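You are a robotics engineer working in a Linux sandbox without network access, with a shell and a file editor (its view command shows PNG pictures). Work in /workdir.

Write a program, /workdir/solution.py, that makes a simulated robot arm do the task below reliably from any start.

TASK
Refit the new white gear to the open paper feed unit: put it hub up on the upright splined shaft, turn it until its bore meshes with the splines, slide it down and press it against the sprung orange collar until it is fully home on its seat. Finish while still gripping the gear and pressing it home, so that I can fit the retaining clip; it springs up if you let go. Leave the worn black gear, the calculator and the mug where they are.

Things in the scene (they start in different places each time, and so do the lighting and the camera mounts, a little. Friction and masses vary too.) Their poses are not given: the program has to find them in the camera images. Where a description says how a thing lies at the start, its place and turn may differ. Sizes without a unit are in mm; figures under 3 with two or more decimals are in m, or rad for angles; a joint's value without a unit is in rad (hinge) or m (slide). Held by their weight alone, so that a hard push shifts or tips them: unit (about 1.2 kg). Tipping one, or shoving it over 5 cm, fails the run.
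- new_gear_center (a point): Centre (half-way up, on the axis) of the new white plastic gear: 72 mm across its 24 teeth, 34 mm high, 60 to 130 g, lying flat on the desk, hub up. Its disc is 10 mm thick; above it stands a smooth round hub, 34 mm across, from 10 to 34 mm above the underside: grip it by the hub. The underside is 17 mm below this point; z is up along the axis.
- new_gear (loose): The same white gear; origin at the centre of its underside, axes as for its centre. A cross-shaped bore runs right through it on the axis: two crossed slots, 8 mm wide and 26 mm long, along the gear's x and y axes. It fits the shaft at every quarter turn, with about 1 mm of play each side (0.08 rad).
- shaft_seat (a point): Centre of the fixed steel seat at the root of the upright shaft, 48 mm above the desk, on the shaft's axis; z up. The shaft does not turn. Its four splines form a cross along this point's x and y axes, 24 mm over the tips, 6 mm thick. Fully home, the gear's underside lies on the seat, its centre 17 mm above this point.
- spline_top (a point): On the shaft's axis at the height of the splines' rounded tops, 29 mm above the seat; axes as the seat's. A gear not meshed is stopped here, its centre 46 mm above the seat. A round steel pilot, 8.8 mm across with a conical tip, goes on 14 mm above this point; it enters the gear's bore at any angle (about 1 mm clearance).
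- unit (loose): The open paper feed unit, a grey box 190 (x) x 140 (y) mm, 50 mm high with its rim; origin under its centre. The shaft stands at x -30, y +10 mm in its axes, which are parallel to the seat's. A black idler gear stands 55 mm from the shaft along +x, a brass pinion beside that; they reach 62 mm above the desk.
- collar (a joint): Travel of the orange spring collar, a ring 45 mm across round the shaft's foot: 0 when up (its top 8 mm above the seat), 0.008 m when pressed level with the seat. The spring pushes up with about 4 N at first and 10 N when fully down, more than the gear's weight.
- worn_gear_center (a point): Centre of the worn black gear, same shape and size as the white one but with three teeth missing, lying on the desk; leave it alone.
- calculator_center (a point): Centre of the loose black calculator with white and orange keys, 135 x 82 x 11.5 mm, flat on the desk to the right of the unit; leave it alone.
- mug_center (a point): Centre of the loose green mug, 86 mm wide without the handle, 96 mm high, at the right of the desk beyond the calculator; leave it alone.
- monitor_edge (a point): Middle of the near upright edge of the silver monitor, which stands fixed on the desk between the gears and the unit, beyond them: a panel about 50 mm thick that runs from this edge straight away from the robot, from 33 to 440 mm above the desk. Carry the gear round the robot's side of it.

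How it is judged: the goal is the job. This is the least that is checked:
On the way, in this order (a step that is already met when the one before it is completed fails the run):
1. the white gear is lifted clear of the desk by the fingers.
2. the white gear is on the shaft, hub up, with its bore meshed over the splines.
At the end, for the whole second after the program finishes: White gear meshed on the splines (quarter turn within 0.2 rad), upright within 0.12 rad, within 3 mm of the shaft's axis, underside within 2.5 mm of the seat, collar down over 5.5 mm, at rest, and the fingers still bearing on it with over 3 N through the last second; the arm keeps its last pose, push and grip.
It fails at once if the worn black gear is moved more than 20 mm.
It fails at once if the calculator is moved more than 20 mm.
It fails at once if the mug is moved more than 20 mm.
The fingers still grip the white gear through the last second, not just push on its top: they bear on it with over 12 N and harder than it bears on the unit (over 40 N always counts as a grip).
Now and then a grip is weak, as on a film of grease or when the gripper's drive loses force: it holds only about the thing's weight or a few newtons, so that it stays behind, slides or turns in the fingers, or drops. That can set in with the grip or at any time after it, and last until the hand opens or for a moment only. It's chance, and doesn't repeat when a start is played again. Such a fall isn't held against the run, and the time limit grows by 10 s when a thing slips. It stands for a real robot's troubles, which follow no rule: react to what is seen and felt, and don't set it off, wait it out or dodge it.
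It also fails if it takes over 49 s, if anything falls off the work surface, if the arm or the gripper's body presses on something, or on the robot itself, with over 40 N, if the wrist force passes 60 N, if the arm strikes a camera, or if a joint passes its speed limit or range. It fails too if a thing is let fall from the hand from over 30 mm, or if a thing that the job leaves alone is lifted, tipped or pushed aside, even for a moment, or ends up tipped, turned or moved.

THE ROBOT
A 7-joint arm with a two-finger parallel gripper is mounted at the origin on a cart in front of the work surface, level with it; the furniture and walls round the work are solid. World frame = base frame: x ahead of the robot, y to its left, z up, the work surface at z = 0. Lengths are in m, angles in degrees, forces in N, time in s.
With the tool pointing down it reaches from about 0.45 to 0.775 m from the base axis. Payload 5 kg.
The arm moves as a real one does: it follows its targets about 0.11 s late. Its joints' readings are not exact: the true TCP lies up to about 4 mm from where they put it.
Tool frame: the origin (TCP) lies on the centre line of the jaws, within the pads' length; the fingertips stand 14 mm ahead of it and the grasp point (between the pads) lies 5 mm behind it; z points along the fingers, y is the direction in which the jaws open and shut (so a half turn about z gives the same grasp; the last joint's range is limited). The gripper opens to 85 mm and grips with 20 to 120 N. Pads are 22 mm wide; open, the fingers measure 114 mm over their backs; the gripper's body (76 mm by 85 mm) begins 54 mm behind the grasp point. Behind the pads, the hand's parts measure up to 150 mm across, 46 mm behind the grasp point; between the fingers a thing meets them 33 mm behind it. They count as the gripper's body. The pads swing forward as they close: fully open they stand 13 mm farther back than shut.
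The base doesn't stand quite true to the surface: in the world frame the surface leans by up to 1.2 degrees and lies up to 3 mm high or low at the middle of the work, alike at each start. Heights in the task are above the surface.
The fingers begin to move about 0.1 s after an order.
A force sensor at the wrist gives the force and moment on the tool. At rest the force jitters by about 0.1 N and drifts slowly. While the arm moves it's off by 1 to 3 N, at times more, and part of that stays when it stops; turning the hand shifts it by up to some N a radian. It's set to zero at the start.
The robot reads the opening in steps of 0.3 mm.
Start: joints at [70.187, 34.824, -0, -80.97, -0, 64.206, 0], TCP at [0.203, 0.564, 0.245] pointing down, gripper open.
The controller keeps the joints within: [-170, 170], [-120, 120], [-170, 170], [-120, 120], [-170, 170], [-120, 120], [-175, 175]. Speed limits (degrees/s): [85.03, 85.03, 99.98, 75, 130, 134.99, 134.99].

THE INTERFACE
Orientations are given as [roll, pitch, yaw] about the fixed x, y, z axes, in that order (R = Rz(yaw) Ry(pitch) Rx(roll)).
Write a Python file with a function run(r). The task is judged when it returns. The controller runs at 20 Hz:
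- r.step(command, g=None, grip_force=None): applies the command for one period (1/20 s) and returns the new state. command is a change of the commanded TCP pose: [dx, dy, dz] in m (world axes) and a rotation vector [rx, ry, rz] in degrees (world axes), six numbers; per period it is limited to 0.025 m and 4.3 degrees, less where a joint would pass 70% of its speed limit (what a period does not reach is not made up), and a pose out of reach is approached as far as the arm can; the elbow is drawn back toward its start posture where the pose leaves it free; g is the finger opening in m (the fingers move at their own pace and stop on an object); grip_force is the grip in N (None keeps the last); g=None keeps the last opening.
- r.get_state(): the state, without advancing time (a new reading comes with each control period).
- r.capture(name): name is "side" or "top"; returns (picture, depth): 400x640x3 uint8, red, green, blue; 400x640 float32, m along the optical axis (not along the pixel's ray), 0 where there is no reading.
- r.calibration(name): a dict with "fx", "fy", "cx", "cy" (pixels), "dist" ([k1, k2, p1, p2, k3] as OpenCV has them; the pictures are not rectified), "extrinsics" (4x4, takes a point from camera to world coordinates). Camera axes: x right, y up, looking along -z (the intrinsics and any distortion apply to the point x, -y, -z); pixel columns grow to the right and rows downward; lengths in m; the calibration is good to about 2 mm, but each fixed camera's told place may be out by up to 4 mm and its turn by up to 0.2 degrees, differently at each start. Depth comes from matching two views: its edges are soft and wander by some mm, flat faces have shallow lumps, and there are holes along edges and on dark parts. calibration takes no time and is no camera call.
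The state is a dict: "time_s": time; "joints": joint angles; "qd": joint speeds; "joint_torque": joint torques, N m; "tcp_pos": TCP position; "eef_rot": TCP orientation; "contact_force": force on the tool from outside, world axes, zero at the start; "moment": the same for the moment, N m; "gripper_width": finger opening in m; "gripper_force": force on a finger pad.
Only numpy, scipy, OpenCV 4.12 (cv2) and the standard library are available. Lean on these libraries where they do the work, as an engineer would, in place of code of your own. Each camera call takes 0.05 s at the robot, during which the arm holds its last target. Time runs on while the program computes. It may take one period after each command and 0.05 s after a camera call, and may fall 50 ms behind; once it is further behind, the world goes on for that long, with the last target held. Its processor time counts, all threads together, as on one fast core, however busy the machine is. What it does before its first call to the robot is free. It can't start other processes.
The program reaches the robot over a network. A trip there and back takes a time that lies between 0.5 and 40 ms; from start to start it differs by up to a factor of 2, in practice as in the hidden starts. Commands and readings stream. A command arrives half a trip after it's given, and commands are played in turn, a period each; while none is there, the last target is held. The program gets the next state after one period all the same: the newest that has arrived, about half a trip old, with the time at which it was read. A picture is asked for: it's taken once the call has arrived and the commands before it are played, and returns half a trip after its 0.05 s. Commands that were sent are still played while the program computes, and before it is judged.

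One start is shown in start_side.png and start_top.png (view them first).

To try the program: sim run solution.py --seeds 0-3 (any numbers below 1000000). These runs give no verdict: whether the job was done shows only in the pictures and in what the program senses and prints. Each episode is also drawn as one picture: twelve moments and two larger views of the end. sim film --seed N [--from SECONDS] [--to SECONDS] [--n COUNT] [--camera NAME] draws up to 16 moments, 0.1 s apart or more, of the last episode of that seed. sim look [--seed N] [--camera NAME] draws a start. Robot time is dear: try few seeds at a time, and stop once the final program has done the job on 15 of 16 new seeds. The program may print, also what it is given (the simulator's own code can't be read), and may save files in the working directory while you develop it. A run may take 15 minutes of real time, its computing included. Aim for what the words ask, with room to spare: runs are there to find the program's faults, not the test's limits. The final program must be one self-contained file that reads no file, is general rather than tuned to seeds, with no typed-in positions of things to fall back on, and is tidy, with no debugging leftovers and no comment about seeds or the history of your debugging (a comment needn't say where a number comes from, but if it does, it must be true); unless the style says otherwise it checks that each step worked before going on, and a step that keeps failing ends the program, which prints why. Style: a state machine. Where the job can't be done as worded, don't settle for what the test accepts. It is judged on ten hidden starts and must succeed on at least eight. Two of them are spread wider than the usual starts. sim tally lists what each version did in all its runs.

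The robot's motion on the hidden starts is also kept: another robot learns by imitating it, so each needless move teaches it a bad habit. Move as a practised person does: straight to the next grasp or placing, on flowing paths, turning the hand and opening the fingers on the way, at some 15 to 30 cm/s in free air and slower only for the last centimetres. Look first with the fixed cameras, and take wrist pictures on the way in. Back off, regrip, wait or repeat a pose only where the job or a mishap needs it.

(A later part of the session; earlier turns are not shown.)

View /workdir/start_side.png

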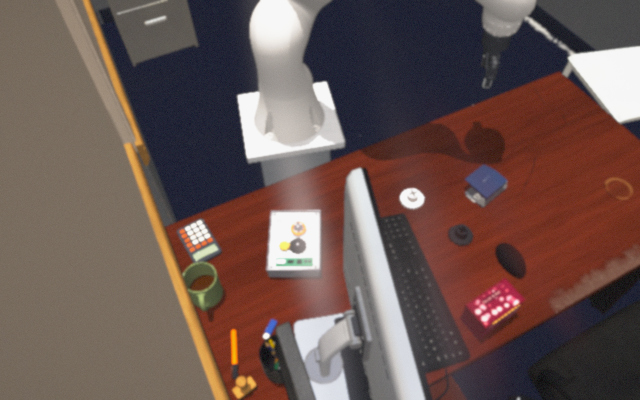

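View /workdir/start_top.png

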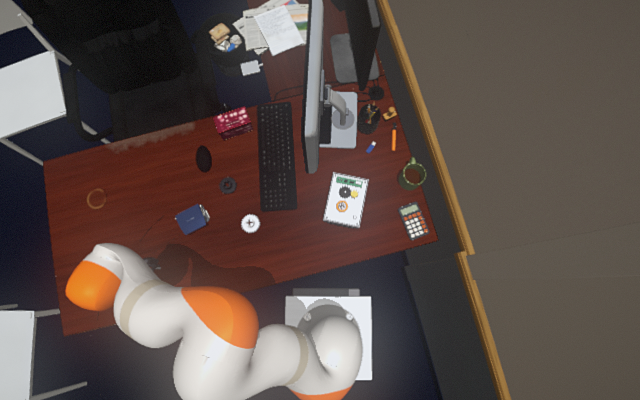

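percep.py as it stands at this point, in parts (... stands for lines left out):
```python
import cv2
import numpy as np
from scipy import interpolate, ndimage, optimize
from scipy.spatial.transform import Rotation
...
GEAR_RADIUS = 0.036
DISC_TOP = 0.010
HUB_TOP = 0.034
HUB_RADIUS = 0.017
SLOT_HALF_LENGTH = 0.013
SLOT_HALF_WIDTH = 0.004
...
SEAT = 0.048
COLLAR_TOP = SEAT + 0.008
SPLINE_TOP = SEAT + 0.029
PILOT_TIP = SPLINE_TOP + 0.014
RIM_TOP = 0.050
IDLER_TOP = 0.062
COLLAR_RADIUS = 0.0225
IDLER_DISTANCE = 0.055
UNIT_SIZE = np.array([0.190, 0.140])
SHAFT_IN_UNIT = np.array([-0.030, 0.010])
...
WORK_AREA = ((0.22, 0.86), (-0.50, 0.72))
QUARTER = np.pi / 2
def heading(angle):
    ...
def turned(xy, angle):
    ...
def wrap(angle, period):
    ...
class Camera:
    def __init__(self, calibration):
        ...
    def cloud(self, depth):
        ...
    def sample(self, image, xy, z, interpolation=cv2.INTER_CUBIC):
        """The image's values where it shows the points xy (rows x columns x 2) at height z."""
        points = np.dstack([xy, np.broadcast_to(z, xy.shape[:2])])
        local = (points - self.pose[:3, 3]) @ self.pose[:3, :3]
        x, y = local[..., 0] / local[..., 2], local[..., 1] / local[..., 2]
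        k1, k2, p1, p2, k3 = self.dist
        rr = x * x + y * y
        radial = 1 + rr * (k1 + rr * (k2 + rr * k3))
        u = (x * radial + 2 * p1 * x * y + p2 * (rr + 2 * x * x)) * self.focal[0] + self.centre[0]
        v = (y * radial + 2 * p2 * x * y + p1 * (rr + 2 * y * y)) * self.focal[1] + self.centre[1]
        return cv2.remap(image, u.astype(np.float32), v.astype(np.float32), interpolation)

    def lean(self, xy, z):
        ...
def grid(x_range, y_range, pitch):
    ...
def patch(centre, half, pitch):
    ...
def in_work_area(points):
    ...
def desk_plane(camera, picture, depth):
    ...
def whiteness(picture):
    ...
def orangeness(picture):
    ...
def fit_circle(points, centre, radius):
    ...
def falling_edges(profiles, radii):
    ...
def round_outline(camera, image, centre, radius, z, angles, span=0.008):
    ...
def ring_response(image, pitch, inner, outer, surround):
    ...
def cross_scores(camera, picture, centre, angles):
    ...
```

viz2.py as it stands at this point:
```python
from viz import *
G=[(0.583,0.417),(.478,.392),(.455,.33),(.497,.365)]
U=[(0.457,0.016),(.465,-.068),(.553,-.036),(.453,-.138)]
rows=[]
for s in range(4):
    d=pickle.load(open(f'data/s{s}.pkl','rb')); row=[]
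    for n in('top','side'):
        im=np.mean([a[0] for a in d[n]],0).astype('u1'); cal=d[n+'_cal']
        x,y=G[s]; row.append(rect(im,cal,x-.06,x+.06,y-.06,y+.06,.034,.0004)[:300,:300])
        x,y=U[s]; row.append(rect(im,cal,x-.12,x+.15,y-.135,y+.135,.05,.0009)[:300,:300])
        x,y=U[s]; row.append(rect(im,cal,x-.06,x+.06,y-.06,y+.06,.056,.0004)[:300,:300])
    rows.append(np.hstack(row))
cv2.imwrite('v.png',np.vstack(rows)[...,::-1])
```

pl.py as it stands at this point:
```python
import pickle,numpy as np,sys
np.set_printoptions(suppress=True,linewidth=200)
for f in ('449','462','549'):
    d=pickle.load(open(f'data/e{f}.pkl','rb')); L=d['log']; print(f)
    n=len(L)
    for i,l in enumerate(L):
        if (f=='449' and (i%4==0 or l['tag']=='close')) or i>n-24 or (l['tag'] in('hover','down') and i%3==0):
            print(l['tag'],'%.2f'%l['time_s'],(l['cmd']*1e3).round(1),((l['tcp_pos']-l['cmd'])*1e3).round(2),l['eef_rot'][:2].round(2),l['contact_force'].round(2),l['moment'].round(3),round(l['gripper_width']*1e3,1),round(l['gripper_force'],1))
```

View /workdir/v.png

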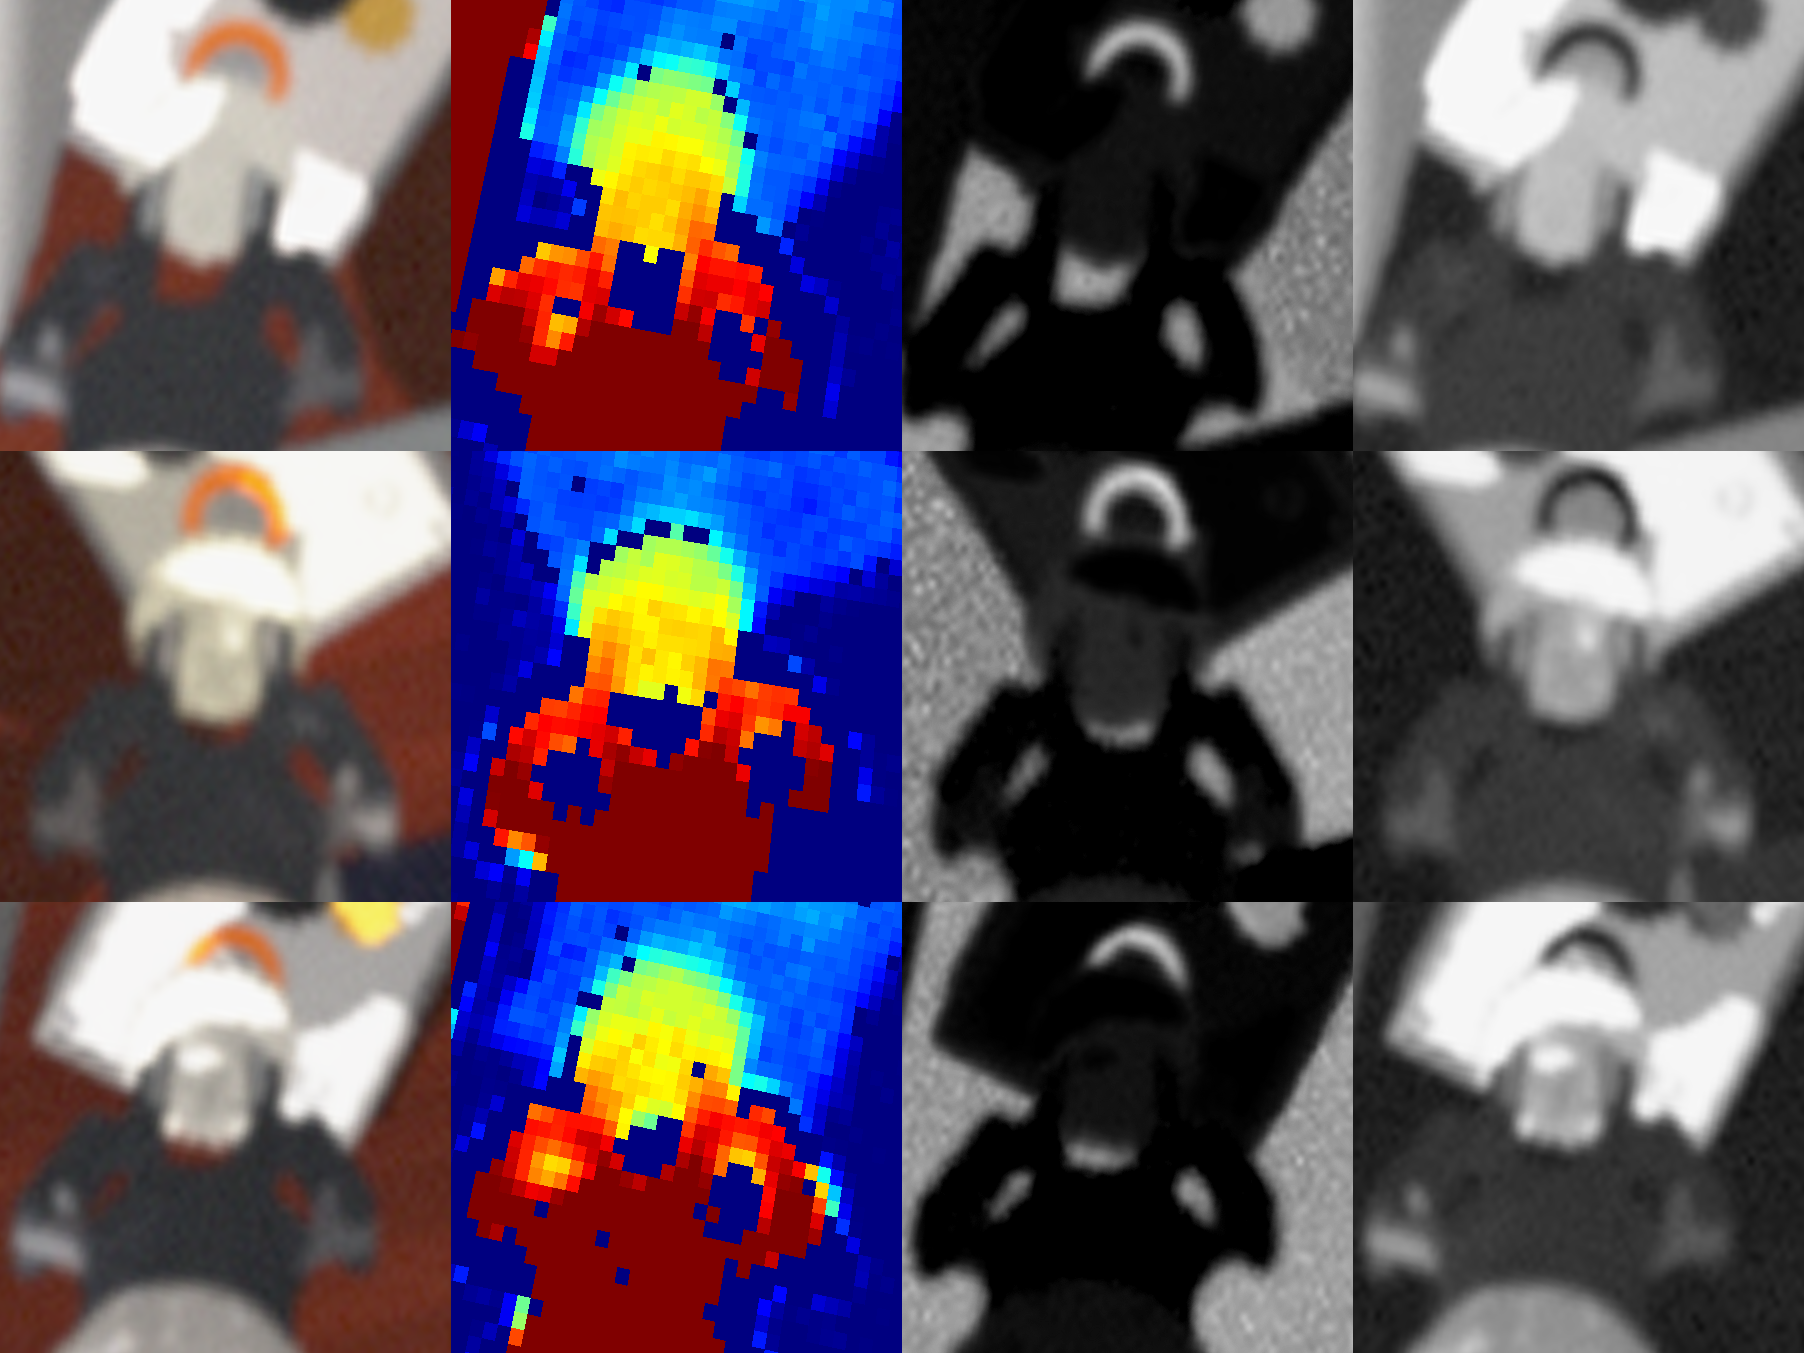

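```bash
cd /workdir; cat > solution.py <<'E'
"""Fit the white gear on the feed unit's splined shaft and hold it pressed home.

A state machine (class Job). The usual course is
    survey -> reach -> grasp -> carry -> align -> lower -> press -> hold
and mesh, back_off, regrip, find_gear and set_down deal with mishaps.
Poses are in the desk frame: the world frame tipped so that the desk top is z = 0.
Units are m, rad, N and s.
"""
from dataclasses import dataclass

import cv2
import numpy as np
from scipy import interpolate, ndimage, optimize
from scipy.spatial.transform import Rotation

cv2.setNumThreads(1)

# The gear; heights above its underside.
GEAR_RADIUS = 0.035  # the toothed rim as it shows in a picture
HUB_RADIUS = 0.017
DISC_TOP = 0.010
HUB_TOP = 0.034
SLOT_HALF_LENGTH = 0.013
SLOT_HALF_WIDTH = 0.004

# The unit; heights above the desk.
SEAT = 0.048
COLLAR_TOP = SEAT + 0.008
SPLINE_TOP = SEAT + 0.029
PILOT_TIP = SPLINE_TOP + 0.014
RIM_TOP = 0.050
IDLER_TOP = 0.062
COLLAR_RADIUS = 0.0225
IDLER_DISTANCE = 0.055
UNIT_HALF_SIZE = np.array([0.095, 0.070])
SHAFT_IN_UNIT = np.array([-0.030, 0.010])

MONITOR_HALF_THICKNESS = 0.025
WORK_AREA = ((0.22, 0.86), (-0.50, 0.72))  # x and y range that is searched

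# Motion.
PERIOD = 0.05
CRUISE = 0.27
ACCELERATION = 0.7
TURN_RATE = np.radians(70)
MONITOR_CLEARANCE = 0.135  # from the tool's axis
HOVER = PILOT_TIP + 0.015  # the gear's underside while it is lined up
CARRY_HEIGHT = HOVER + 0.015

# Hand.
OPENING = 0.060
GRIP_FORCE = 80.0
GRIP_HEIGHT = 0.029  # TCP above the gear's underside
FINGERTIP = 0.012  # ahead of the TCP when the jaws are about as wide as the hub

# Contact forces.
BUMP_FORCE = 20.0
BLOCKED_FORCE = 8.0
MESH_FORCE = 5.0
SEATED_FORCE = 15.0
HOLD_FORCE = 20.0
COMPLIANCE = 0.025e-3  # m/N, roughly that of the arm, and of the gear on steel

QUARTER = np.pi / 2
UP = np.array([0.0, 0.0, 1.0])


class Failure(Exception):
    """The job can't go on."""


class GearLost(Exception):
    """The gear is no longer between the fingers."""


# ---------------------------------------------------------------- geometry

def heading(angle):
    return np.stack([np.cos(angle), np.sin(angle)], -1)


def bearing(vector):
    return np.arctan2(vector[1], vector[0])


def turned(xy, angle):
    c, s = np.cos(angle), np.sin(angle)
    return np.asarray(xy) @ np.array([[c, s], [-s, c]])


def wrap(angle, period):
    return (angle + period / 2) % period - period / 2


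def at(xy, z):
    return np.array([xy[0], xy[1], z])


def patch(half, pitch):
    """A square grid of offsets, rows along x and columns along y."""
    n = int(round(half / pitch))
    return pitch * np.mgrid[-n:n + 1, -n:n + 1].transpose(1, 2, 0)


def in_work_area(points):
    (x0, x1), (y0, y1) = WORK_AREA
    x, y = points[..., 0], points[..., 1]
    return (x > x0) & (x < x1) & (y > y0) & (y < y1)


def curve(controls):
    """Points along the B-spline that has these control points."""
    degree = min(3, len(controls) - 1)
    knots = np.r_[[0] * degree, np.linspace(0, 1, len(controls) - degree + 1), [1] * degree]
    return interpolate.BSpline(knots, np.array(controls), degree)(np.linspace(0, 1, 150))


def arc_length(points):
    return np.r_[0, np.cumsum(np.linalg.norm(np.diff(points, axis=0), axis=1))]


# ---------------------------------------------------------------- vision

MAP_PITCH = 0.003
MAP = np.stack(np.meshgrid(*(np.arange(*span, MAP_PITCH) for span in WORK_AREA), indexing="ij"), -1)
RAYS = np.linspace(0, 2 * np.pi, 48, endpoint=False)
CROSS_ANGLES = np.linspace(0, QUARTER, 12, endpoint=False)


class Camera:
    def __init__(self, calibration):
        self.focal = np.array([calibration["fx"], calibration["fy"]])
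        self.centre = np.array([calibration["cx"], calibration["cy"]])
        self.dist = np.asarray(calibration["dist"], float)
        self.pose = np.asarray(calibration["extrinsics"], float) @ np.diag([1, -1, -1, 1])
        self.depth_offset = 0.0
        matrix = np.vstack([np.column_stack([np.diag(self.focal), self.centre]), UP])
        pixels = np.mgrid[:400:2, :640:2][::-1].transpose(1, 2, 0).astype(float)
        rays = cv2.undistortPoints(pixels.reshape(-1, 1, 2), matrix, self.dist).reshape(pixels.shape)
        self.rays = np.dstack([rays, np.ones(rays.shape[:2])])

    def cloud(self, depth):
        """The points seen by every second pixel; NaN where there is no reading."""
        depth = np.where(depth[::2, ::2] > 0, depth[::2, ::2], np.nan)
        return (self.rays * depth[..., None]) @ self.pose[:3, :3].T + self.pose[:3, 3] - self.depth_offset * UP

    def sample(self, image, xy, z):
        """The image's values where it shows the points xy (rows x columns x 2) at height z."""
        points = np.dstack([xy, np.broadcast_to(z, xy.shape[:2])])
        local = (points - self.pose[:3, 3]) @ self.pose[:3, :3]
        x, y = local[..., 0] / local[..., 2], local[..., 1] / local[..., 2]
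        k1, k2, p1, p2, k3 = self.dist
        rr = x * x + y * y
        radial = 1 + rr * (k1 + rr * (k2 + rr * k3))
        u = (x * radial + 2 * p1 * x * y + p2 * (rr + 2 * x * x)) * self.focal[0] + self.centre[0]
        v = (y * radial + 2 * p2 * x * y + p1 * (rr + 2 * y * y)) * self.focal[1] + self.centre[1]
        return cv2.remap(image, u.astype(np.float32), v.astype(np.float32), cv2.INTER_CUBIC)

    def lean(self, xy, z):
        """How far the line of sight to a point moves sideways per metre that it rises."""
        return (self.pose[:2, 3] - xy) / (self.pose[2, 3] - z)


class View:
    """One picture and the measures taken from it."""

    def __init__(self, camera, picture, depth):
        self.camera = camera
        self.depth = depth
        red, green, blue = cv2.split(picture.astype(np.float32))
        self.white = np.minimum(np.minimum(red, green), blue)
        self.bright = np.maximum(np.maximum(red, green), blue)
        self.orange = red - blue
        self.warmth = self.orange / (red + 10)  # much the same in light and in shadow
        self.wood = red > 1.4 * np.maximum(green, blue)

    def points(self):
        cloud = self.camera.cloud(self.depth)
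        return cloud[in_work_area(cloud)]


def desk_plane(view):
    """Slopes along x and y of the red-brown desk top, and its height in the middle of the work area."""
    cloud = view.camera.cloud(view.depth)
    desk = view.wood[::2, ::2] & in_work_area(cloud) & (np.abs(cloud[..., 2]) < 0.03)
    points = cloud[ndimage.binary_erosion(desk, np.ones((3, 3)))]
    if len(points) < 300:
        raise Failure("the desk top can't be seen")
    design = np.column_stack([points[:, :2] - np.mean(WORK_AREA, 1), np.ones(len(points))])
    keep = np.ones(len(points), bool)
    for _ in range(3):
        plane = np.linalg.lstsq(design[keep], points[keep, 2], rcond=None)[0]
        error = points[:, 2] - design @ plane
        keep = np.abs(error) < 2.5 * error[keep].std()
    return plane


def falling_edges(profiles, places):
    """For each row of profiles, where it falls most steeply."""
    sigma = 0.001 / abs(places[1] - places[0])
    fall = -ndimage.gaussian_filter1d(profiles, sigma, axis=1, order=1, mode="nearest")
    weights = np.maximum(fall - 0.6 * fall.max(1, keepdims=True), 1e-9)
    weights *= np.abs(places - places[fall.argmax(1), None]) < 0.004
    return weights @ places / weights.sum(1)


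def round_outline(camera, image, centre, radius, bottom, top, span):
    """Fit the outline of a bright upright cylinder: its centre, radius and the share of the outline that fits."""
    rays = heading(RAYS)
    heights = np.where(rays @ camera.lean(centre, top) > 0, bottom, top)[:, None]
    radii = np.arange(radius - span, radius + span, 0.0005)
    for _ in range(2):
        profiles = camera.sample(image, centre + rays[:, None] * radii[:, None], heights)
        edge = centre + rays * falling_edges(profiles, radii)[:, None]
        fit = optimize.least_squares(lambda p: np.linalg.norm(edge - p[:2], axis=1) - p[2], [*centre, radius],
                                     loss="cauchy", f_scale=0.0006, x_scale=0.001, max_nfev=12)
        centre = fit.x[:2]
    return centre, fit.x[2], np.mean(np.abs(fit.fun) < 0.0018)


def ring_contrast(image, inner, outer, surround):
    """For a map: its mean on a ring round each place, less its mean just outside that ring."""
    distance = np.linalg.norm(patch(surround, MAP_PITCH), axis=-1)
    ring = (distance >= inner) & (distance <= outer)
    around = (distance > outer + 0.004) & (distance <= surround)
    return cv2.filter2D(image, -1, (ring / ring.sum() - around / around.sum()).astype(np.float32))


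def peaks(score, least, count):
    """The places on the map with the highest local maxima, best first."""
    found = (score == cv2.dilate(score, np.ones((15, 15)))) & (score > least)
    return MAP[found][np.argsort(-score[found])[:count]]


def cross_template(angle):
    local = np.abs(turned(patch(0.015, 0.001), -angle))
    inside = np.minimum(SLOT_HALF_WIDTH - local.min(-1), SLOT_HALF_LENGTH - local.max(-1))
    return 1 - cv2.GaussianBlur(np.clip(inside / 0.001 + 0.5, 0, 1).astype(np.float32), (0, 0), 1.8)


CROSSES = [cross_template(angle) for angle in CROSS_ANGLES]
HUB_FACE = (np.linalg.norm(patch(0.015, 0.001), axis=-1) <= 0.015).astype(np.float32)


def bore_phasor(view, centre, base):
    """A complex number: its angle is four times the bore's yaw, its size says how clearly the bore shows."""
    hub = view.camera.sample(view.white, centre + patch(0.018, 0.001), base + HUB_TOP)
    scores = [np.nan_to_num(cv2.matchTemplate(hub, cross, cv2.TM_CCOEFF_NORMED, mask=HUB_FACE),
                            posinf=0, neginf=0).max() for cross in CROSSES]
    return np.mean(scores * np.exp(4j * CROSS_ANGLES))


@dataclass
class Gear:
    xy: np.ndarray
    base: float  # height of what it lies on
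    phasor: complex

    @property
    def yaw(self):
        return np.angle(self.phasor) / 4


def see_gear(view):
    """The white gear, or None."""
    camera = view.camera
    contrast = ring_contrast(camera.sample(view.white, MAP, DISC_TOP), 0.020, 0.032, 0.050)
    cloud = camera.cloud(view.depth)
    for guess in peaks(contrast, 45, 4):
        # The points that the lines of sight through the guess really meet give its height.
        drop = (cloud[..., 2] - DISC_TOP)[..., None] * camera.lean(guess, DISC_TOP)
        near = np.linalg.norm(cloud[..., :2] - drop - guess, axis=-1) < 0.030
        if near.sum() < 20:
            continue
        base = np.mean(cloud[near, 2]) - 0.016
        if base > 0.07:
            continue
        base = base if base > 0.009 else 0.0
        guess = guess + base * camera.lean(guess, DISC_TOP)
        centre, radius, share = round_outline(camera, view.white, guess, GEAR_RADIUS - 0.001,
                                              base + 0.002, base + DISC_TOP, 0.008)
        if abs(radius - GEAR_RADIUS) < 0.003 and share > 0.6:
            return Gear(centre, base, bore_phasor(view, centre, base))
    return None


def locate_gear(views):
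    """The gear from all the views that show it, or None."""
    found = [gear for gear in map(see_gear, views) if gear]
    found = [gear for gear in found if np.linalg.norm(gear.xy - found[0].xy) < 0.025]
    if not found:
        return None
    return Gear(np.mean([gear.xy for gear in found], 0), np.mean([gear.base for gear in found]),
                sum(gear.phasor for gear in found))


def fit_collar(view, guess):
    """The shaft's axis from the collar's outline, or None."""
    centre, radius, share = round_outline(view.camera, view.orange, guess, COLLAR_RADIUS, SEAT, COLLAR_TOP, 0.007)
    return centre if abs(radius - COLLAR_RADIUS) < 0.004 and share > 0.6 else None


def find_collar(view):
    """The shaft's axis from an orange ring on a pale ground anywhere in the view, or None."""
    orange = view.camera.sample(view.orange, MAP, COLLAR_TOP)
    score = ring_contrast(orange, 0.016, 0.021, 0.034) - np.maximum(cv2.blur(orange, (5, 5)), 0)
    fits = (fit_collar(view, guess) for guess in peaks(score, 40, 3))
    return next((centre for centre in fits if centre is not None), None)


def unit_yaw(view, shaft):
    """The splines' yaw: roughly from where the black idler stands, then finely from the unit's rim."""
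    angles = np.linspace(-np.pi, np.pi, 120, endpoint=False)
    radii = IDLER_DISTANCE + np.linspace(-0.012, 0.0, 7)
    ring = view.camera.sample(view.bright, shaft + heading(angles)[:, None] * radii[:, None], IDLER_TOP)
    yaw = angles[ndimage.gaussian_filter1d(ring.mean(1), 5, mode="wrap").argmin()]
    across = np.arange(-0.012, 0.012, 0.0005)
    for _ in range(2):
        slopes = []
        for side in range(4):
            outward, tangent = heading(side * QUARTER), heading((side + 1) * QUARTER)
            along = np.linspace(-0.8, 0.8, 24) * (UNIT_HALF_SIZE @ np.abs(tangent))
            local = outward * (UNIT_HALF_SIZE + across[:, None]) + (tangent * along[:, None])[:, None]
            profiles = view.camera.sample(view.white, shaft + turned(local - SHAFT_IN_UNIT, yaw), RIM_TOP)
            edges = falling_edges(profiles, across)
            slopes.extend((edges[12:] - edges[:12]) / (along[12:] - along[:12]))
        yaw -= np.median(slopes)
    return yaw


def monitor_edge(view):
    """The middle of the monitor's near edge: the nearest tall thing ahead of the robot."""
    cloud = view.camera.cloud(view.depth)
    tall = (np.abs(cloud[..., 2] - 0.40) < 0.07) & (cloud[..., 0] > 0.45) & (np.abs(cloud[..., 1]) < 0.25)
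    points = cloud[ndimage.binary_opening(tall & in_work_area(cloud), np.ones((2, 2)))]
    if len(points) < 30:
        raise Failure("the monitor can't be seen")
    x = np.percentile(points[:, 0], 1)
    return np.array([x, np.median(points[points[:, 0] < x + 0.08, 1])])


def gear_off_shaft(view, bare_view, shaft, gear):
    """How far the held gear is from the shaft's axis (x, y), or None if the picture doesn't show it.

    Both are measured in one side picture, so the errors of the camera's place and of the arm drop out.
    bare_view shows the uncovered collar at `shaft`; `gear` is where the gear's underside is thought to be.
    The jaws lie across the line of sight.
    """
    camera = view.camera
    lean = camera.lean(gear[:2], gear[2])
    facing, slant = bearing(lean), np.linalg.norm(lean)

    # Across the line of sight: the middle of the white hub between the dark fingers.
    rows, columns = np.arange(-0.026, -0.015, 0.001), np.arange(-0.035, 0.0351, 0.0005)
    strip = np.stack(np.meshgrid(rows, columns, indexing="ij"), -1)
    profile = camera.sample(view.white, gear[:2] + turned(strip, facing), gear[2] + DISC_TOP).mean(0)
    hub = np.abs(columns) < HUB_RADIUS - 0.002
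    fingers = np.abs(np.abs(columns) - HUB_RADIUS - 0.003) < 0.003
    match = ndimage.correlate1d(profile, hub / hub.sum() - fingers / fingers.sum(), mode="nearest")
    best = np.where(np.abs(columns) < 0.014, match, 0).argmax()
    if match[best] < 30:
        return None
    reach = np.arange(HUB_RADIUS - 0.007, HUB_RADIUS + 0.005, 0.0005)
    halves = np.array([np.interp(columns[best] + sign * reach, columns, profile) for sign in (1, -1)])
    left, right = falling_edges(halves, reach)
    sideways = columns[best] + (left - right) / 2

    # Along the line of sight: how much of the collar the gear's rim hides.
    pitch = 0.001
    offsets = patch(0.030, pitch)
    now, bare = (np.clip(camera.sample(v.warmth, shaft + turned(offsets, facing), COLLAR_TOP) - 0.15, 0, 0.5)
                 for v in (view, bare_view))
    height = gear[2] - COLLAR_TOP
    scale = (camera.pose[2, 3] - COLLAR_TOP) / (camera.pose[2, 3] - gear[2])
    outline = turned(gear[:2] - shaft, -facing) + [-slant * height, scale * sideways]
    cells = np.indices(now.shape)
    within = np.linalg.norm(offsets, axis=-1) < 0.029

    def mismatch(p):
        collar = ndimage.map_coordinates(bare, cells - p[:2, None, None] / pitch, order=1, mode="nearest")
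        outside = np.linalg.norm(offsets - outline - [scale * p[2], 0], axis=-1) - scale * GEAR_RADIUS
        return (p[3] * collar * (0.5 + 0.5 * np.tanh(outside / 0.002)) - now)[within]

    fit = optimize.least_squares(mismatch, [1e-4, 1e-4, 1e-4, 1], x_scale=[pitch, pitch, pitch, 0.1],
                                 diff_step=None, max_nfev=12, ftol=1e-3)
    if np.sum(fit.fun ** 2) > 0.3 * np.sum(now[within] ** 2) or abs(fit.x[2]) > 0.02:
        return None
    return gear[:2] - shaft + turned([fit.x[2] - fit.x[0], sideways - fit.x[1]], facing)
E
cat > t2.py <<'E'
from solution import *
import pickle,time
for s in range(4):
    d=pickle.load(open(f'data/s{s}.pkl','rb'))
    cams={n:Camera(d[n+'_cal']) for n in('top','side')}
    t=time.process_time()
    V=[View(cams[n],*d[n][0]) for n in cams]
    pls=[desk_plane(v) for v in V]; pl=np.mean(pls,0); pl[2]*=.3
    R=Rotation.align_vectors([[-pl[0],-pl[1],1]],[[0,0,1]])[0].as_matrix()
    D=np.eye(4);D[:3,:3]=R;D[2,3]=pl[2]-pl[:2]@np.mean(WORK_AREA,1)
    for c,p in zip(cams.values(),pls): c.pose=np.linalg.inv(D)@c.pose; c.depth_offset=p[2]-pl[2]
    for v in V:
        g=see_gear(v); c=find_collar(v); print(s,g.xy.round(4),g.base,np.degrees(g.yaw).round(1),abs(g.phasor).round(2),c,None if c is None else np.degrees(unit_yaw(v,c)).round(1))
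    print(monitor_edge(V[0]),time.process_time()-t)
for f in ('449','462','549'):
    d=pickle.load(open(f'data/e{f}.pkl','rb')); Di=np.linalg.inv(d['D']); cam=Camera(d['cams']['side']); cam.pose=Di@cam.pose
    for k in (1,2):
        p=Di[:3,:3]@d['pics'][k][1]['tcp_pos']+Di[:3,3]; t=time.process_time()
        print(f,gear_off_shaft(View(cam,*d['pics'][k][2]),View(cam,*d['sh']['side']),d['cs'][1],p-UP*d['zg']),time.process_time()-t)
E
OMP_NUM_THREADS=1 python3 t2.py
```

```text
0 [0.5878 0.4222] 0.0 34.0 0.11 [0.45190836 0.01744846] -33.5
0 [0.5795 0.4261] 0.0 34.6 0.08 [0.44626356 0.02022645] -33.2
[0.60961698 0.06370778] 0.09060396000000004
1 [0.4839 0.3978] 0.0 -16.0 0.12 [ 0.46195956 -0.06695083] 31.0
1 [0.4843 0.3933] 0.0 -14.8 0.11 [ 0.46246507 -0.07149572] 30.8
[0.60947113 0.06772308] 0.07439911700000001
2 [0.4582 0.3349] 0.0 25.8 0.12 [ 0.54825425 -0.0341682 ] -28.0
2 [0.4579 0.3351] 0.0 25.4 0.07 [ 0.55019792 -0.03155606] -27.9
[0.61042139 0.06580934] 0.07499436800000003
3 [0.5  0.37] 0.0 43.2 0.12 [ 0.45098286 -0.13394418] 6.2
3 [0.5008 0.3728] 0.0 42.2 0.11 [ 0.45146705 -0.13026606] 5.5
[0.60854909 0.06185359] 0.074789667
449 [0.00197174 0.00334636] 0.005608403999999956
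449 [0.00181745 0.00485162] 0.007252885999999958
462 [-0.00305751  0.00384036] 0.007229306000000046
462 [-0.00402496  0.00414701] 0.00718171600000006
549 [0.00601891 0.00394513] 0.008009425999999986
549 [0.00606846 0.00298064] 0.008115796000000008
```

```bash
cd /workdir; sed -i 's/                                 diff_step=None, max_nfev=12/                                 max_nfev=12/' solution.py; cp solution.py head.py; cat > tail.py <<'E'


# ---------------------------------------------------------------- arm

class Arm:
    """The robot in the desk frame, its tool pointing square at the desk."""

    def __init__(self, robot, desk):
        self.robot = robot
        self.desk_turn = Rotation.from_matrix(desk[:3, :3])
        self.desk_origin = desk[:3, 3]
        self.opening = None
        self.holding = False
        self.tare = np.zeros(3)
        self.twist_tare = 0.0
        self.read(robot.get_state())
        self.target = self.tcp.copy()
        self.attitude = self.tool
        self.yaw = bearing(self.tool.apply([1, 0, 0]))

    def read(self, state):
        into_desk = self.desk_turn.inv()
        self.time = state["time_s"]
        self.tcp = into_desk.apply(state["tcp_pos"] - self.desk_origin)
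        self.tool = into_desk * Rotation.from_euler("xyz", state["eef_rot"], degrees=True)
        self.force = into_desk.apply(state["contact_force"]) - self.tare
        self.twist = into_desk.apply(state["moment"])[2] - self.twist_tare
        self.width = state["gripper_width"]
        self.squeeze = state["gripper_force"]

    def zero_force(self, share=1.0):
        self.tare = self.tare + share * self.force
        self.twist_tare += share * self.twist
        self.force = (1 - share) * self.force
        self.twist *= 1 - share

    def has_hub(self):
        return abs(self.width - 2 * HUB_RADIUS) < 0.006

    def grips_firmly(self):
        return self.has_hub() and self.squeeze > 0.6 * GRIP_FORCE

    def step(self, target=None, yaw=None):
        """One control period."""
        target = self.target if target is None else np.array(target, float)
        self.yaw = self.yaw if yaw is None else yaw
        turn = (Rotation.from_euler("xyz", [np.pi, 0, self.yaw]) * self.attitude.inv()).as_rotvec()
        turn[:2] = np.clip(turn[:2], -0.002, 0.002)  # come square to the desk gradually
        command = np.r_[self.desk_turn.apply(target - self.target), np.degrees(self.desk_turn.apply(turn))]
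        self.target, self.attitude = target, Rotation.from_rotvec(turn) * self.attitude
        self.read(self.robot.step(command, self.opening, GRIP_FORCE))
        if self.holding and self.width < 2 * HUB_RADIUS - 0.007:
            self.holding = False
            raise GearLost

    def wait(self, seconds):
        for _ in range(round(seconds / PERIOD)):
            self.step()

    def follow(self, points, yaw=None, speed=CRUISE, end_speed=0.0, bump=BUMP_FORCE):
        """Run along a path, turning the hand on the way. False if it was cut short by a contact."""
        distance = arc_length(points)
        start_yaw = self.yaw
        turn = 0.0 if yaw is None else yaw - start_yaw
        s = np.linspace(0, max(distance[-1], 1e-6), 200)
        left = s[-1] - s
        speeds = np.minimum.reduce([np.full_like(s, speed), np.sqrt(2 * ACCELERATION * s),
                                    np.sqrt(end_speed ** 2 + ACCELERATION * left), 0.04 + 3 * left])
        times = np.r_[0, np.cumsum(2 * np.diff(s) / (speeds[1:] + speeds[:-1]))]
        turning_share = 0.85
        duration = max(times[-1], np.pi / 2 * abs(turn) / TURN_RATE / turning_share)
        phases = np.linspace(0, 1, int(np.ceil(duration / PERIOD)) + 1)[1:]
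        for phase in phases:
            along = np.interp(phase * times[-1], times, s)
            progress = 0.5 - 0.5 * np.cos(np.pi * min(phase / turning_share, 1))
            self.step([np.interp(along, distance, axis) for axis in points.T], start_yaw + progress * turn)
            if np.linalg.norm(self.force) > bump:
                self.step(self.tcp)
                return False
        return True

    def move(self, *controls, **options):
        return self.follow(curve([self.target, *controls]), **options)

    def settle(self):
        """Let the arm catch up with its target, and make up for what the controller has left out."""
        for _ in range(10):
            before = self.tcp
            if np.linalg.norm(self.target - self.tcp) < 0.0008:
                return
            self.step()
            if np.linalg.norm(self.tcp - before) < 0.0001:
                break
        goal, self.target = self.target, self.tcp
        if np.linalg.norm(goal - self.tcp) > 0.03:
            raise Failure("the arm can't reach the place")
        self.move(goal)
        self.wait(0.15)

    def halt(self, velocity):
        """Come to rest smoothly from this velocity."""
        for share in (0.8, 0.6, 0.4, 0.2):
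            self.step(self.target + share * PERIOD * velocity)

    def comply(self, z, yaw=None):
        """Go to height z, giving way to sideways force."""
        push = self.force[:2]
        size = np.linalg.norm(push)
        give = push / max(size, 1e-9) * np.clip(0.05e-3 * (size - 0.7), 0, 0.0004)
        self.step(at(self.target[:2] + give, z), yaw)

    def bear_down(self, force, yaw=None):
        """One period of pushing down with about this force; with nothing below, the hand sinks slowly."""
        self.comply(self.tcp[2] + COMPLIANCE * (self.force[2] - 2 * force), yaw)

    def close(self):
        """Shut the fingers; True if they then grip the hub firmly."""
        self.opening = 0.0
        for _ in range(16):
            before = self.width
            self.step()
            if self.grips_firmly() and abs(self.width - before) < 0.001:
                self.holding = True
                break
        return self.holding

    def release(self):
        self.holding = False
        self.opening = OPENING


# ---------------------------------------------------------------- the job

class Job:
    """Each state is a method that returns the next state."""

    # How often a state may be entered before the job is given up.
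    TRIES = {"reach": 5, "find_gear": 4, "set_down": 2, "back_off": 9, "regrip": 4, "mesh": 4}
    # Where to try next if the pilot misses the bore: towards the side camera, and across.
    SEARCH = 0.001 * np.array([[0, 0], [4, 0], [-4, 0], [0, 4], [0, -4], [8, 0], [-8, 0], [5, 5], [-5, -5], [5, -5]])

    def __init__(self, robot):
        self.robot = robot
        self.cameras = {name: Camera(robot.calibration(name)) for name in ("top", "side")}
        self.arm = None
        self.grip_height = GRIP_HEIGHT
        self.misses = 0

    def run(self):
        entered = {}
        state = self.survey
        while state:
            name = state.__name__
            entered[name] = entered.get(name, 0) + 1
            if entered[name] > self.TRIES.get(name, np.inf):
                raise Failure(f"the step '{name}' was needed too often")
            try:
                state = state()
            except GearLost:
                self.note(f"the gear left the fingers during '{name}'")
                state = self.find_gear

    # ---- helpers

    def note(self, text):
        print(f"{self.arm.time:5.2f} s: {text}")

    def look(self, name):
        return View(self.cameras[name], *self.robot.capture(name))

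    @property
    def underside(self):
        """Height of the held gear's underside."""
        return self.arm.tcp[2] - self.grip_height

    def monitor_distance(self, points):
        behind = np.maximum(self.monitor[0] - points[..., 0], 0)
        beside = np.maximum(np.abs(points[..., 1] - self.monitor[1]) - MONITOR_HALF_THICKNESS, 0)
        return np.hypot(behind, beside)

    def route(self, goal, height, rise, drop):
        """An arc to goal at about this TCP height, bent round the robot's side of the monitor.

        It leaves straight up for `rise` and arrives straight down for `drop`.
        """
        start = self.arm.target
        span = goal[:2] - start[:2]
        for bulge in np.arange(0, 0.35, 0.01):
            middle = [at(start[:2] + share * span - [weight * bulge, 0], height)
                      for share, weight in ((0.2, 0.7), (0.5, 1.0), (0.8, 0.7))]
            points = curve([start, start + rise * UP, *middle, goal + drop * UP, goal])
            needed = MONITOR_CLEARANCE
            for end in (start, goal):
                away = np.linalg.norm(points[:, :2] - end[:2], axis=1)
                needed = np.minimum(needed, self.monitor_distance(end) - 0.002 + 0.3 * away)
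            if np.all(self.monitor_distance(points) >= needed):
                return points
        raise Failure("there is no way round the monitor")

    def grasp_yaw(self):
        """The hand's yaw that brings the bore in line with the splines at the fitting yaw.

        Of the quarter turns, the one with the least turning and room for the fingers.
        """
        lined_up = self.fitting_yaw - wrap(self.spline_yaw - self.gear.yaw, QUARTER)
        tall = self.obstacles[self.obstacles[:, 2] > self.gear.base + 0.016, :2] - self.gear.xy

        def cost(yaw):
            along_pad, along_jaw = np.abs(turned(tall, -yaw)).T
            in_the_way = np.sum((along_pad < 0.018) & (along_jaw > GEAR_RADIUS) & (along_jaw < 0.050))
            return abs(yaw - self.arm.yaw) + abs(yaw - self.fitting_yaw) + 0.8 * in_the_way

        return min(lined_up + QUARTER * np.arange(-1, 2), key=cost)

    def sink(self, speed):
        """One period of going down at this speed."""
        self.arm.comply(self.arm.target[2] - speed * PERIOD)

    # ---- the usual course

    def survey(self):
        top, side = views = [self.look("top"), self.look("side")]
        planes = [desk_plane(view) for view in views]
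        slope_x, slope_y, height = np.mean(planes, 0)
        height *= 0.3  # the desk is known to be nearer to z = 0 than depth can tell
        desk = np.eye(4)
        desk[:3, :3] = Rotation.align_vectors([[-slope_x, -slope_y, 1]], [UP])[0].as_matrix()
        desk[2, 3] = height - np.mean(WORK_AREA, 1) @ [slope_x, slope_y]
        for view, plane in zip(views, planes):
            view.camera.pose = np.linalg.inv(desk) @ view.camera.pose
            view.camera.depth_offset = plane[2] - height

        self.gear = locate_gear(views)
        if self.gear is None:
            raise Failure("the white gear can't be seen")
        from_top = find_collar(top)
        if from_top is None:
            raise Failure("the orange collar can't be seen")
        from_side = fit_collar(side, from_top)
        self.shaft = from_top if from_side is None else (from_top + from_side) / 2
        self.bare_view, self.shaft_from_side = side, from_top if from_side is None else from_side
        self.spline_yaw = unit_yaw(top, from_top)
        self.fitting_yaw = bearing(side.camera.lean(self.shaft, HOVER))  # jaws across the line of sight
        self.monitor = monitor_edge(top)
        self.free_spot = self.gear.xy
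        points = top.points()
        self.obstacles = points[(points[:, 2] < 0.12) & (np.linalg.norm(points[:, :2] - self.gear.xy, axis=1) > 0.04)]
        self.arm = Arm(self.robot, desk)
        self.out_of_view = self.arm.target
        return self.reach

    def reach(self):
        arm = self.arm
        arm.release()
        goal = at(self.gear.xy, self.gear.base + GRIP_HEIGHT)
        span = np.linalg.norm(goal[:2] - arm.target[:2])
        if self.monitor_distance(goal) < 0.085:
            raise Failure("the gear lies too close to the monitor for the arm")
        if span < 0.03:
            path = curve([arm.target, at(goal, (arm.target[2] + goal[2]) / 2), goal])
        else:
            height = max(goal[2] + min(0.04 + span, 0.14), (arm.target[2] + goal[2]) / 2 + 0.05)
            path = self.route(goal, height, 0.0, min(0.11, height - goal[2]))
        if not arm.follow(path, self.grasp_yaw()):
            self.note("the fingers touched something on the way down")
            if arm.tcp[2] > goal[2] + 0.02:
                return self.find_gear
            arm.move(arm.tcp + 0.006 * UP, bump=np.inf)
        elif np.linalg.norm(arm.target - arm.tcp) > 0.006:
            arm.settle()
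        return self.grasp

    def grasp(self):
        arm = self.arm
        if not arm.close():
            self.note(f"no firm grip: {1000 * arm.width:.0f} mm open, {arm.squeeze:.0f} N")
            if not arm.has_hub():
                return self.find_gear
            arm.release()
            arm.wait(0.3)
            return self.reach
        self.grip_height = arm.target[2] - self.gear.base
        self.misses = 0
        return self.set_down if self.gear.base > 0 else self.carry

    def carry(self):
        arm = self.arm
        path = self.route(at(self.shaft, HOVER + self.grip_height), CARRY_HEIGHT + self.grip_height, 0.06, 0.012)
        if not arm.follow(path, self.fitting_yaw, bump=BUMP_FORCE + np.linalg.norm(arm.force)):
            self.note("the gear touched something on the way")
            return self.set_down
        return self.align

    def align(self):
        """Measure how far the gear is off the shaft, and take that out while coming down to the pilot."""
        arm = self.arm
        arm.settle()
        view = self.look("side")
        arm.zero_force()
        off = gear_off_shaft(view, self.bare_view, self.shaft_from_side, arm.target - self.grip_height * UP)
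        if off is None:
            self.note("the gear doesn't show clearly above the collar; going by the first look")
            off = arm.target[:2] - self.shaft
        aim = arm.target[:2] - off + turned(self.SEARCH[self.misses], self.fitting_yaw)
        end = PILOT_TIP + 0.004 + self.grip_height
        arm.move(at(aim, end + 0.005), at(aim, end), speed=0.03, end_speed=0.015, bump=BLOCKED_FORCE)
        return self.lower

    def lower(self):
        """Down over the pilot and on to the splines, until the gear is well meshed or is stopped."""
        arm = self.arm
        drag = []
        while self.underside > SPLINE_TOP - 0.010:
            if arm.force[2] > BLOCKED_FORCE:
                arm.bear_down(MESH_FORCE)
                self.note(f"stopped {1000 * (self.underside - SEAT):.1f} mm above the seat")
                wedged = len(drag) > 8 and np.median(drag[-8:]) > 2.0  # the pilot is tight in one slot
                if self.underside > SPLINE_TOP + 0.007 or wedged:
                    return self.back_off
                return self.mesh if arm.grips_firmly() else self.regrip
            drag.append(arm.force[2])
            above = arm.target[2] - self.grip_height - SPLINE_TOP
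            self.sink(np.interp(above, [-0.009, -0.004, 0.002, 0.008], [0.025, 0.010, 0.009, 0.014]))
        return self.press

    def press(self):
        """Down the splines and against the collar, ever slower, until the seat stops the gear."""
        arm = self.arm
        deadline = arm.time + 8
        while arm.force[2] < SEATED_FORCE:
            above = arm.target[2] - self.grip_height - SEAT
            if above < -0.020 or arm.time > deadline:
                self.note("no seat under the gear")
                return self.set_down
            self.sink(min(np.interp(above, [0.0, 0.005, 0.012], [0.006, 0.012, 0.025]),
                          np.interp(arm.force[2], [2, 4, 9, 12], [0.025, 0.012, 0.007, 0.004])))
        return self.hold

    def hold(self):
        """Settle on the holding force, and check that the gear is home and still gripped."""
        arm = self.arm
        for _ in range(8):
            arm.bear_down(HOLD_FORCE)
        gap = self.underside - SEAT
        if not arm.grips_firmly() or gap < -0.004:
            self.note(f"the gear has slid in the fingers or is held weakly ({arm.squeeze:.0f} N)")
            return self.regrip
        if arm.force[2] < SEATED_FORCE:
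            return self.press
        if gap > 0.004:
            self.note(f"the gear stands {1000 * gap:.1f} mm higher than expected")
            return self.regrip
        self.note(f"done: the gear is home, pressed with {arm.force[2]:.0f} N and gripped with {arm.squeeze:.0f} N")
        return None

    # ---- mishaps

    def mesh(self):
        """On the splines' tops: turn the gear under a light push until it sinks."""
        arm = self.arm
        start, rest = arm.yaw, self.underside
        way = 1 if arm.twist > 0 else -1
        for limit in np.radians([15, -50, 50]):
            goal = start + way * limit
            while abs(goal - arm.yaw) > 1e-6:
                sunk = rest - self.underside
                rate = np.radians(30) * np.clip(arm.force[2] / MESH_FORCE - 0.3, 0.0, 0.7) / 0.7
                yaw = arm.yaw + np.clip(goal - arm.yaw, -rate * PERIOD, rate * PERIOD)
                arm.bear_down(MESH_FORCE if arm.force[2] > 2 else 3 * MESH_FORCE, yaw)
                if sunk > 0.003:
                    return self.lower
        self.note("turning didn't mesh the gear")
        return self.set_down

    def back_off(self):
        """The pilot missed the bore: lift the gear off it to line it up anew."""
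        arm = self.arm
        error = self.underside - PILOT_TIP
        if error > 0.003:  # the gear hangs lower than was thought, which misled the picture too
            self.grip_height += error
        else:
            self.misses += 1
        arm.move(at(arm.target, HOVER + self.grip_height), bump=np.inf)
        return self.align

    def regrip(self):
        """Let go of the gear on the shaft and take it anew, on the splines' tops or on the sprung collar."""
        arm = self.arm
        levels = [SPLINE_TOP, COLLAR_TOP] if self.underside > SPLINE_TOP - 0.012 else [COLLAR_TOP]
        for level in levels:
            arm.release()
            arm.wait(0.2)
            arm.move(at(arm.target, level + GRIP_HEIGHT), speed=0.04, bump=2 * BUMP_FORCE)
            arm.wait(0.15)
            arm.zero_force()
            if arm.close() or arm.has_hub():
                self.grip_height = GRIP_HEIGHT
                arm.holding = True
                return self.lower
        return self.find_gear

    def find_gear(self):
        """Lift the open hand and look for the gear; clear the top camera's view if the side one isn't enough."""
        arm = self.arm
        arm.release()
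        arm.move(at(arm.target, max(arm.target[2], 0.12)), bump=np.inf)
        arm.wait(0.3)
        self.gear = locate_gear([self.look("side")])
        if self.gear is None or self.gear.base > 0:
            arm.follow(self.route(self.out_of_view, self.out_of_view[2], 0.05, 0.0))
            arm.wait(0.15)
            self.gear = locate_gear([self.look("top"), self.look("side")])
        if self.gear is None:
            raise Failure("the gear has fallen where it can't be seen")
        return self.reach

    def set_down(self):
        """Lay the gear where it lay at first, to take it anew from flat on the desk."""
        arm = self.arm
        arm.move(at(arm.target, max(arm.target[2], HOVER + self.grip_height)), bump=np.inf)
        goal = at(self.free_spot, self.grip_height + 0.02)
        arm.follow(self.route(goal, CARRY_HEIGHT + self.grip_height, 0.0, 0.07), bump=2 * BUMP_FORCE)
        arm.wait(0.15)
        arm.zero_force()
        while arm.force[2] < BLOCKED_FORCE and self.underside > -0.015:
            self.sink(0.012)
        arm.bear_down(MESH_FORCE)
        arm.release()
        arm.wait(0.25)
        return self.find_gear


def run(r):
    try:
        Job(r).run()
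    except Failure as reason:
        print(f"Stopped: {reason}.")
E
cat > dev_tail.py <<'E'

# ======== development wrapper
import pickle, sys
class Rec:
    def __init__(s,r): s.r=r; s.log=[]; s.pics=[]; s.job=None; s.tag=''
    def __getattr__(s,n): return getattr(s.r,n)
    def step(s,c,g=None,f=None):
        g=HOOK(s,g)
        st=s.r.step(c,g,f); a=s.job.arm
        s.log.append(dict(st,tag=s.tag,target=a.target.copy(),yaw=a.yaw,tare=a.tare.copy(),gh=s.job.grip_height)); return st
    def capture(s,n):
        p=s.r.capture(n); s.pics.append((s.tag,n,len(s.log),p)); return p
def HOOK(s,g): return g
def AFTER(job,rec): pass
def run(r):
    rec=Rec(r); job=rec.job=Job(rec); seq=[]; offs=[]
    for n in 'survey reach grasp carry align lower press hold mesh back_off regrip find_gear set_down rescue fetch_from_shaft'.split():
        def mk(f,n):
            def w():
                rec.tag=n; seq.append('%s@%.1f'%(n,r.get_state()['time_s'])); return f()
            w.__name__=n; return w
        if hasattr(job,n): setattr(job,n,mk(getattr(job,n),n))
    global gear_off_shaft
    g0=gear_off_shaft
    def gos(*a):
        o=g0(*a); offs.append((a[2],a[3],o)); return TWEAK(o,len(offs))
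    gear_off_shaft=gos
    try: job.run(); AFTER(job,rec)
    except Failure as e: print('STOPPED',e)
    print(' '.join(seq))
    a=job.arm
    aim=offs[-1][1][:2]-offs[-1][2] if offs and offs[-1][2] is not None else np.zeros(2)
    print('gear',job.free_spot.round(3),'shaft',job.shaft.round(3),'yaw %.0f'%np.degrees(job.spline_yaw),'offs',[None if o[2] is None else (o[2]*1e3).round(1).tolist() for o in offs],'end-aim',((a.tcp[:2]-aim)*1e3).round(1),'gap %.1f'%((job.underside-SEAT)*1e3),'F',a.force.round(1))
    rec.tag='end'; rec.capture('side')
    k='%d_%d'%tuple(job.shaft*1e3); print('log',k)
    pickle.dump(dict(log=rec.log,pics=rec.pics,cal={n:r.calibration(n) for n in('top','side')},poses={n:(c.pose,c.depth_offset) for n,c in job.cameras.items()},offs=offs,RD=a.desk_turn.as_matrix(),O=a.desk_origin),open(f'data/r{k}.pkl','wb'))
def TWEAK(o,n): return o
E
cat head.py tail.py > solution.py; cat solution.py dev_tail.py > dev.py; sim run dev.py --seeds 0-3
cat > lg.py <<'E'
import pickle,numpy as np,sys
np.set_printoptions(suppress=True,linewidth=200)
d=pickle.load(open(f'data/r{sys.argv[1]}.pkl','rb')); t0=float(sys.argv[2]);t1=float(sys.argv[3]);k=int(sys.argv[4])
for l in d['log'][::k]:
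    if t0<=l['time_s']<=t1:
        p=d['RD'].T@(l['tcp_pos']-d['O']); F=d['RD'].T@l['contact_force']-l['tare']
        print(l['tag'],'%.2f'%l['time_s'],(p*1e3).round(1),'h %.1f'%((p[2]-l['gh']-.048)*1e3),'lead %.1f'%((p[2]-l['target'][2])*1e3),'yaw %.1f'%np.degrees(l['yaw']),F.round(1),'%.3f'%l['moment'][2],round(l['gripper_width']*1e3,1),round(l['gripper_force'],1))
E
```

```text
seed 0: ran (11.88 s, 0.06 s of it while the program computed)
  peaks (forces smoothed over 0.04 s; joint_speed as a share of its limit): {'wrist_N': 32.33, 'joint_speed': 0.59}
  printed:
    10.53 s: done: the gear is home, pressed with 23 N and gripped with 81 N
    survey@0.0 reach@0.2 grasp@2.8 carry@3.2 align@5.7 lower@6.3 press@8.7 hold@10.1
    gear [0.584 0.424] shaft [0.449 0.019] yaw -33 offs [[-3.4, 5.4]] end-aim [-0.8  0.4] gap -0.7 F [ 0.5  0.1 22.5]
    log 449_18
seed 1: ran (11.45 s)
  peaks (forces smoothed over 0.04 s; joint_speed as a share of its limit): {'wrist_N': 28.29, 'joint_speed': 0.35}
  printed:
    10.08 s: done: the gear is home, pressed with 21 N and gripped with 81 N
    survey@0.0 reach@0.1 grasp@2.4 carry@2.8 align@5.4 lower@6.0 press@8.4 hold@9.7
    gear [0.484 0.396] shaft [ 0.462 -0.069] yaw 31 offs [[-3.4, 4.0]] end-aim [-0.3 -0.4] gap 0.0 F [ 0.6 -0.  21.2]
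    log 462_-69
seed 2: ran (11.49 s, 0.06 s of it while the program computed)
  peaks (forces smoothed over 0.04 s; joint_speed as a share of its limit): {'wrist_N': 27.97, 'joint_speed': 0.5}
  printed:
    10.13 s: done: the gear is home, pressed with 18 N and gripped with 81 N
    survey@0.0 reach@0.2 grasp@2.5 carry@2.9 align@5.5 lower@6.1 press@8.5 hold@9.7
    gear [0.458 0.335] shaft [ 0.549 -0.033] yaw -28 offs [[-0.3, 5.0]] end-aim [-0.2 -0. ] gap 0.9 F [ 0.9 -0.  18.2]
    log 549_-32
seed 3: ran (11.99 s, 0.06 s of it while the program computed)
  peaks (forces smoothed over 0.04 s; joint_speed as a share of its limit): {'wrist_N': 31.37, 'joint_speed': 0.38}
  printed:
    10.62 s: done: the gear is home, pressed with 20 N and gripped with 81 N
    survey@0.0 reach@0.2 grasp@2.6 carry@3.0 align@5.7 lower@6.3 press@8.6 hold@10.2
    gear [0.501 0.371] shaft [ 0.451 -0.132] yaw 6 offs [[0.5, 0.4]] end-aim [-1.1  0. ] gap -1.9 F [ 0.7 -0.  20.4]
    log 451_-132
seed 0 drawn, picture: /workdir/pics/film_11_0.png
seed 1 drawn, picture: /workdir/pics/film_11_1.png
seed 2 drawn, picture: /workdir/pics/film_11_2.png
seed 3 drawn, picture: /workdir/pics/film_11_3.png
4 run
```

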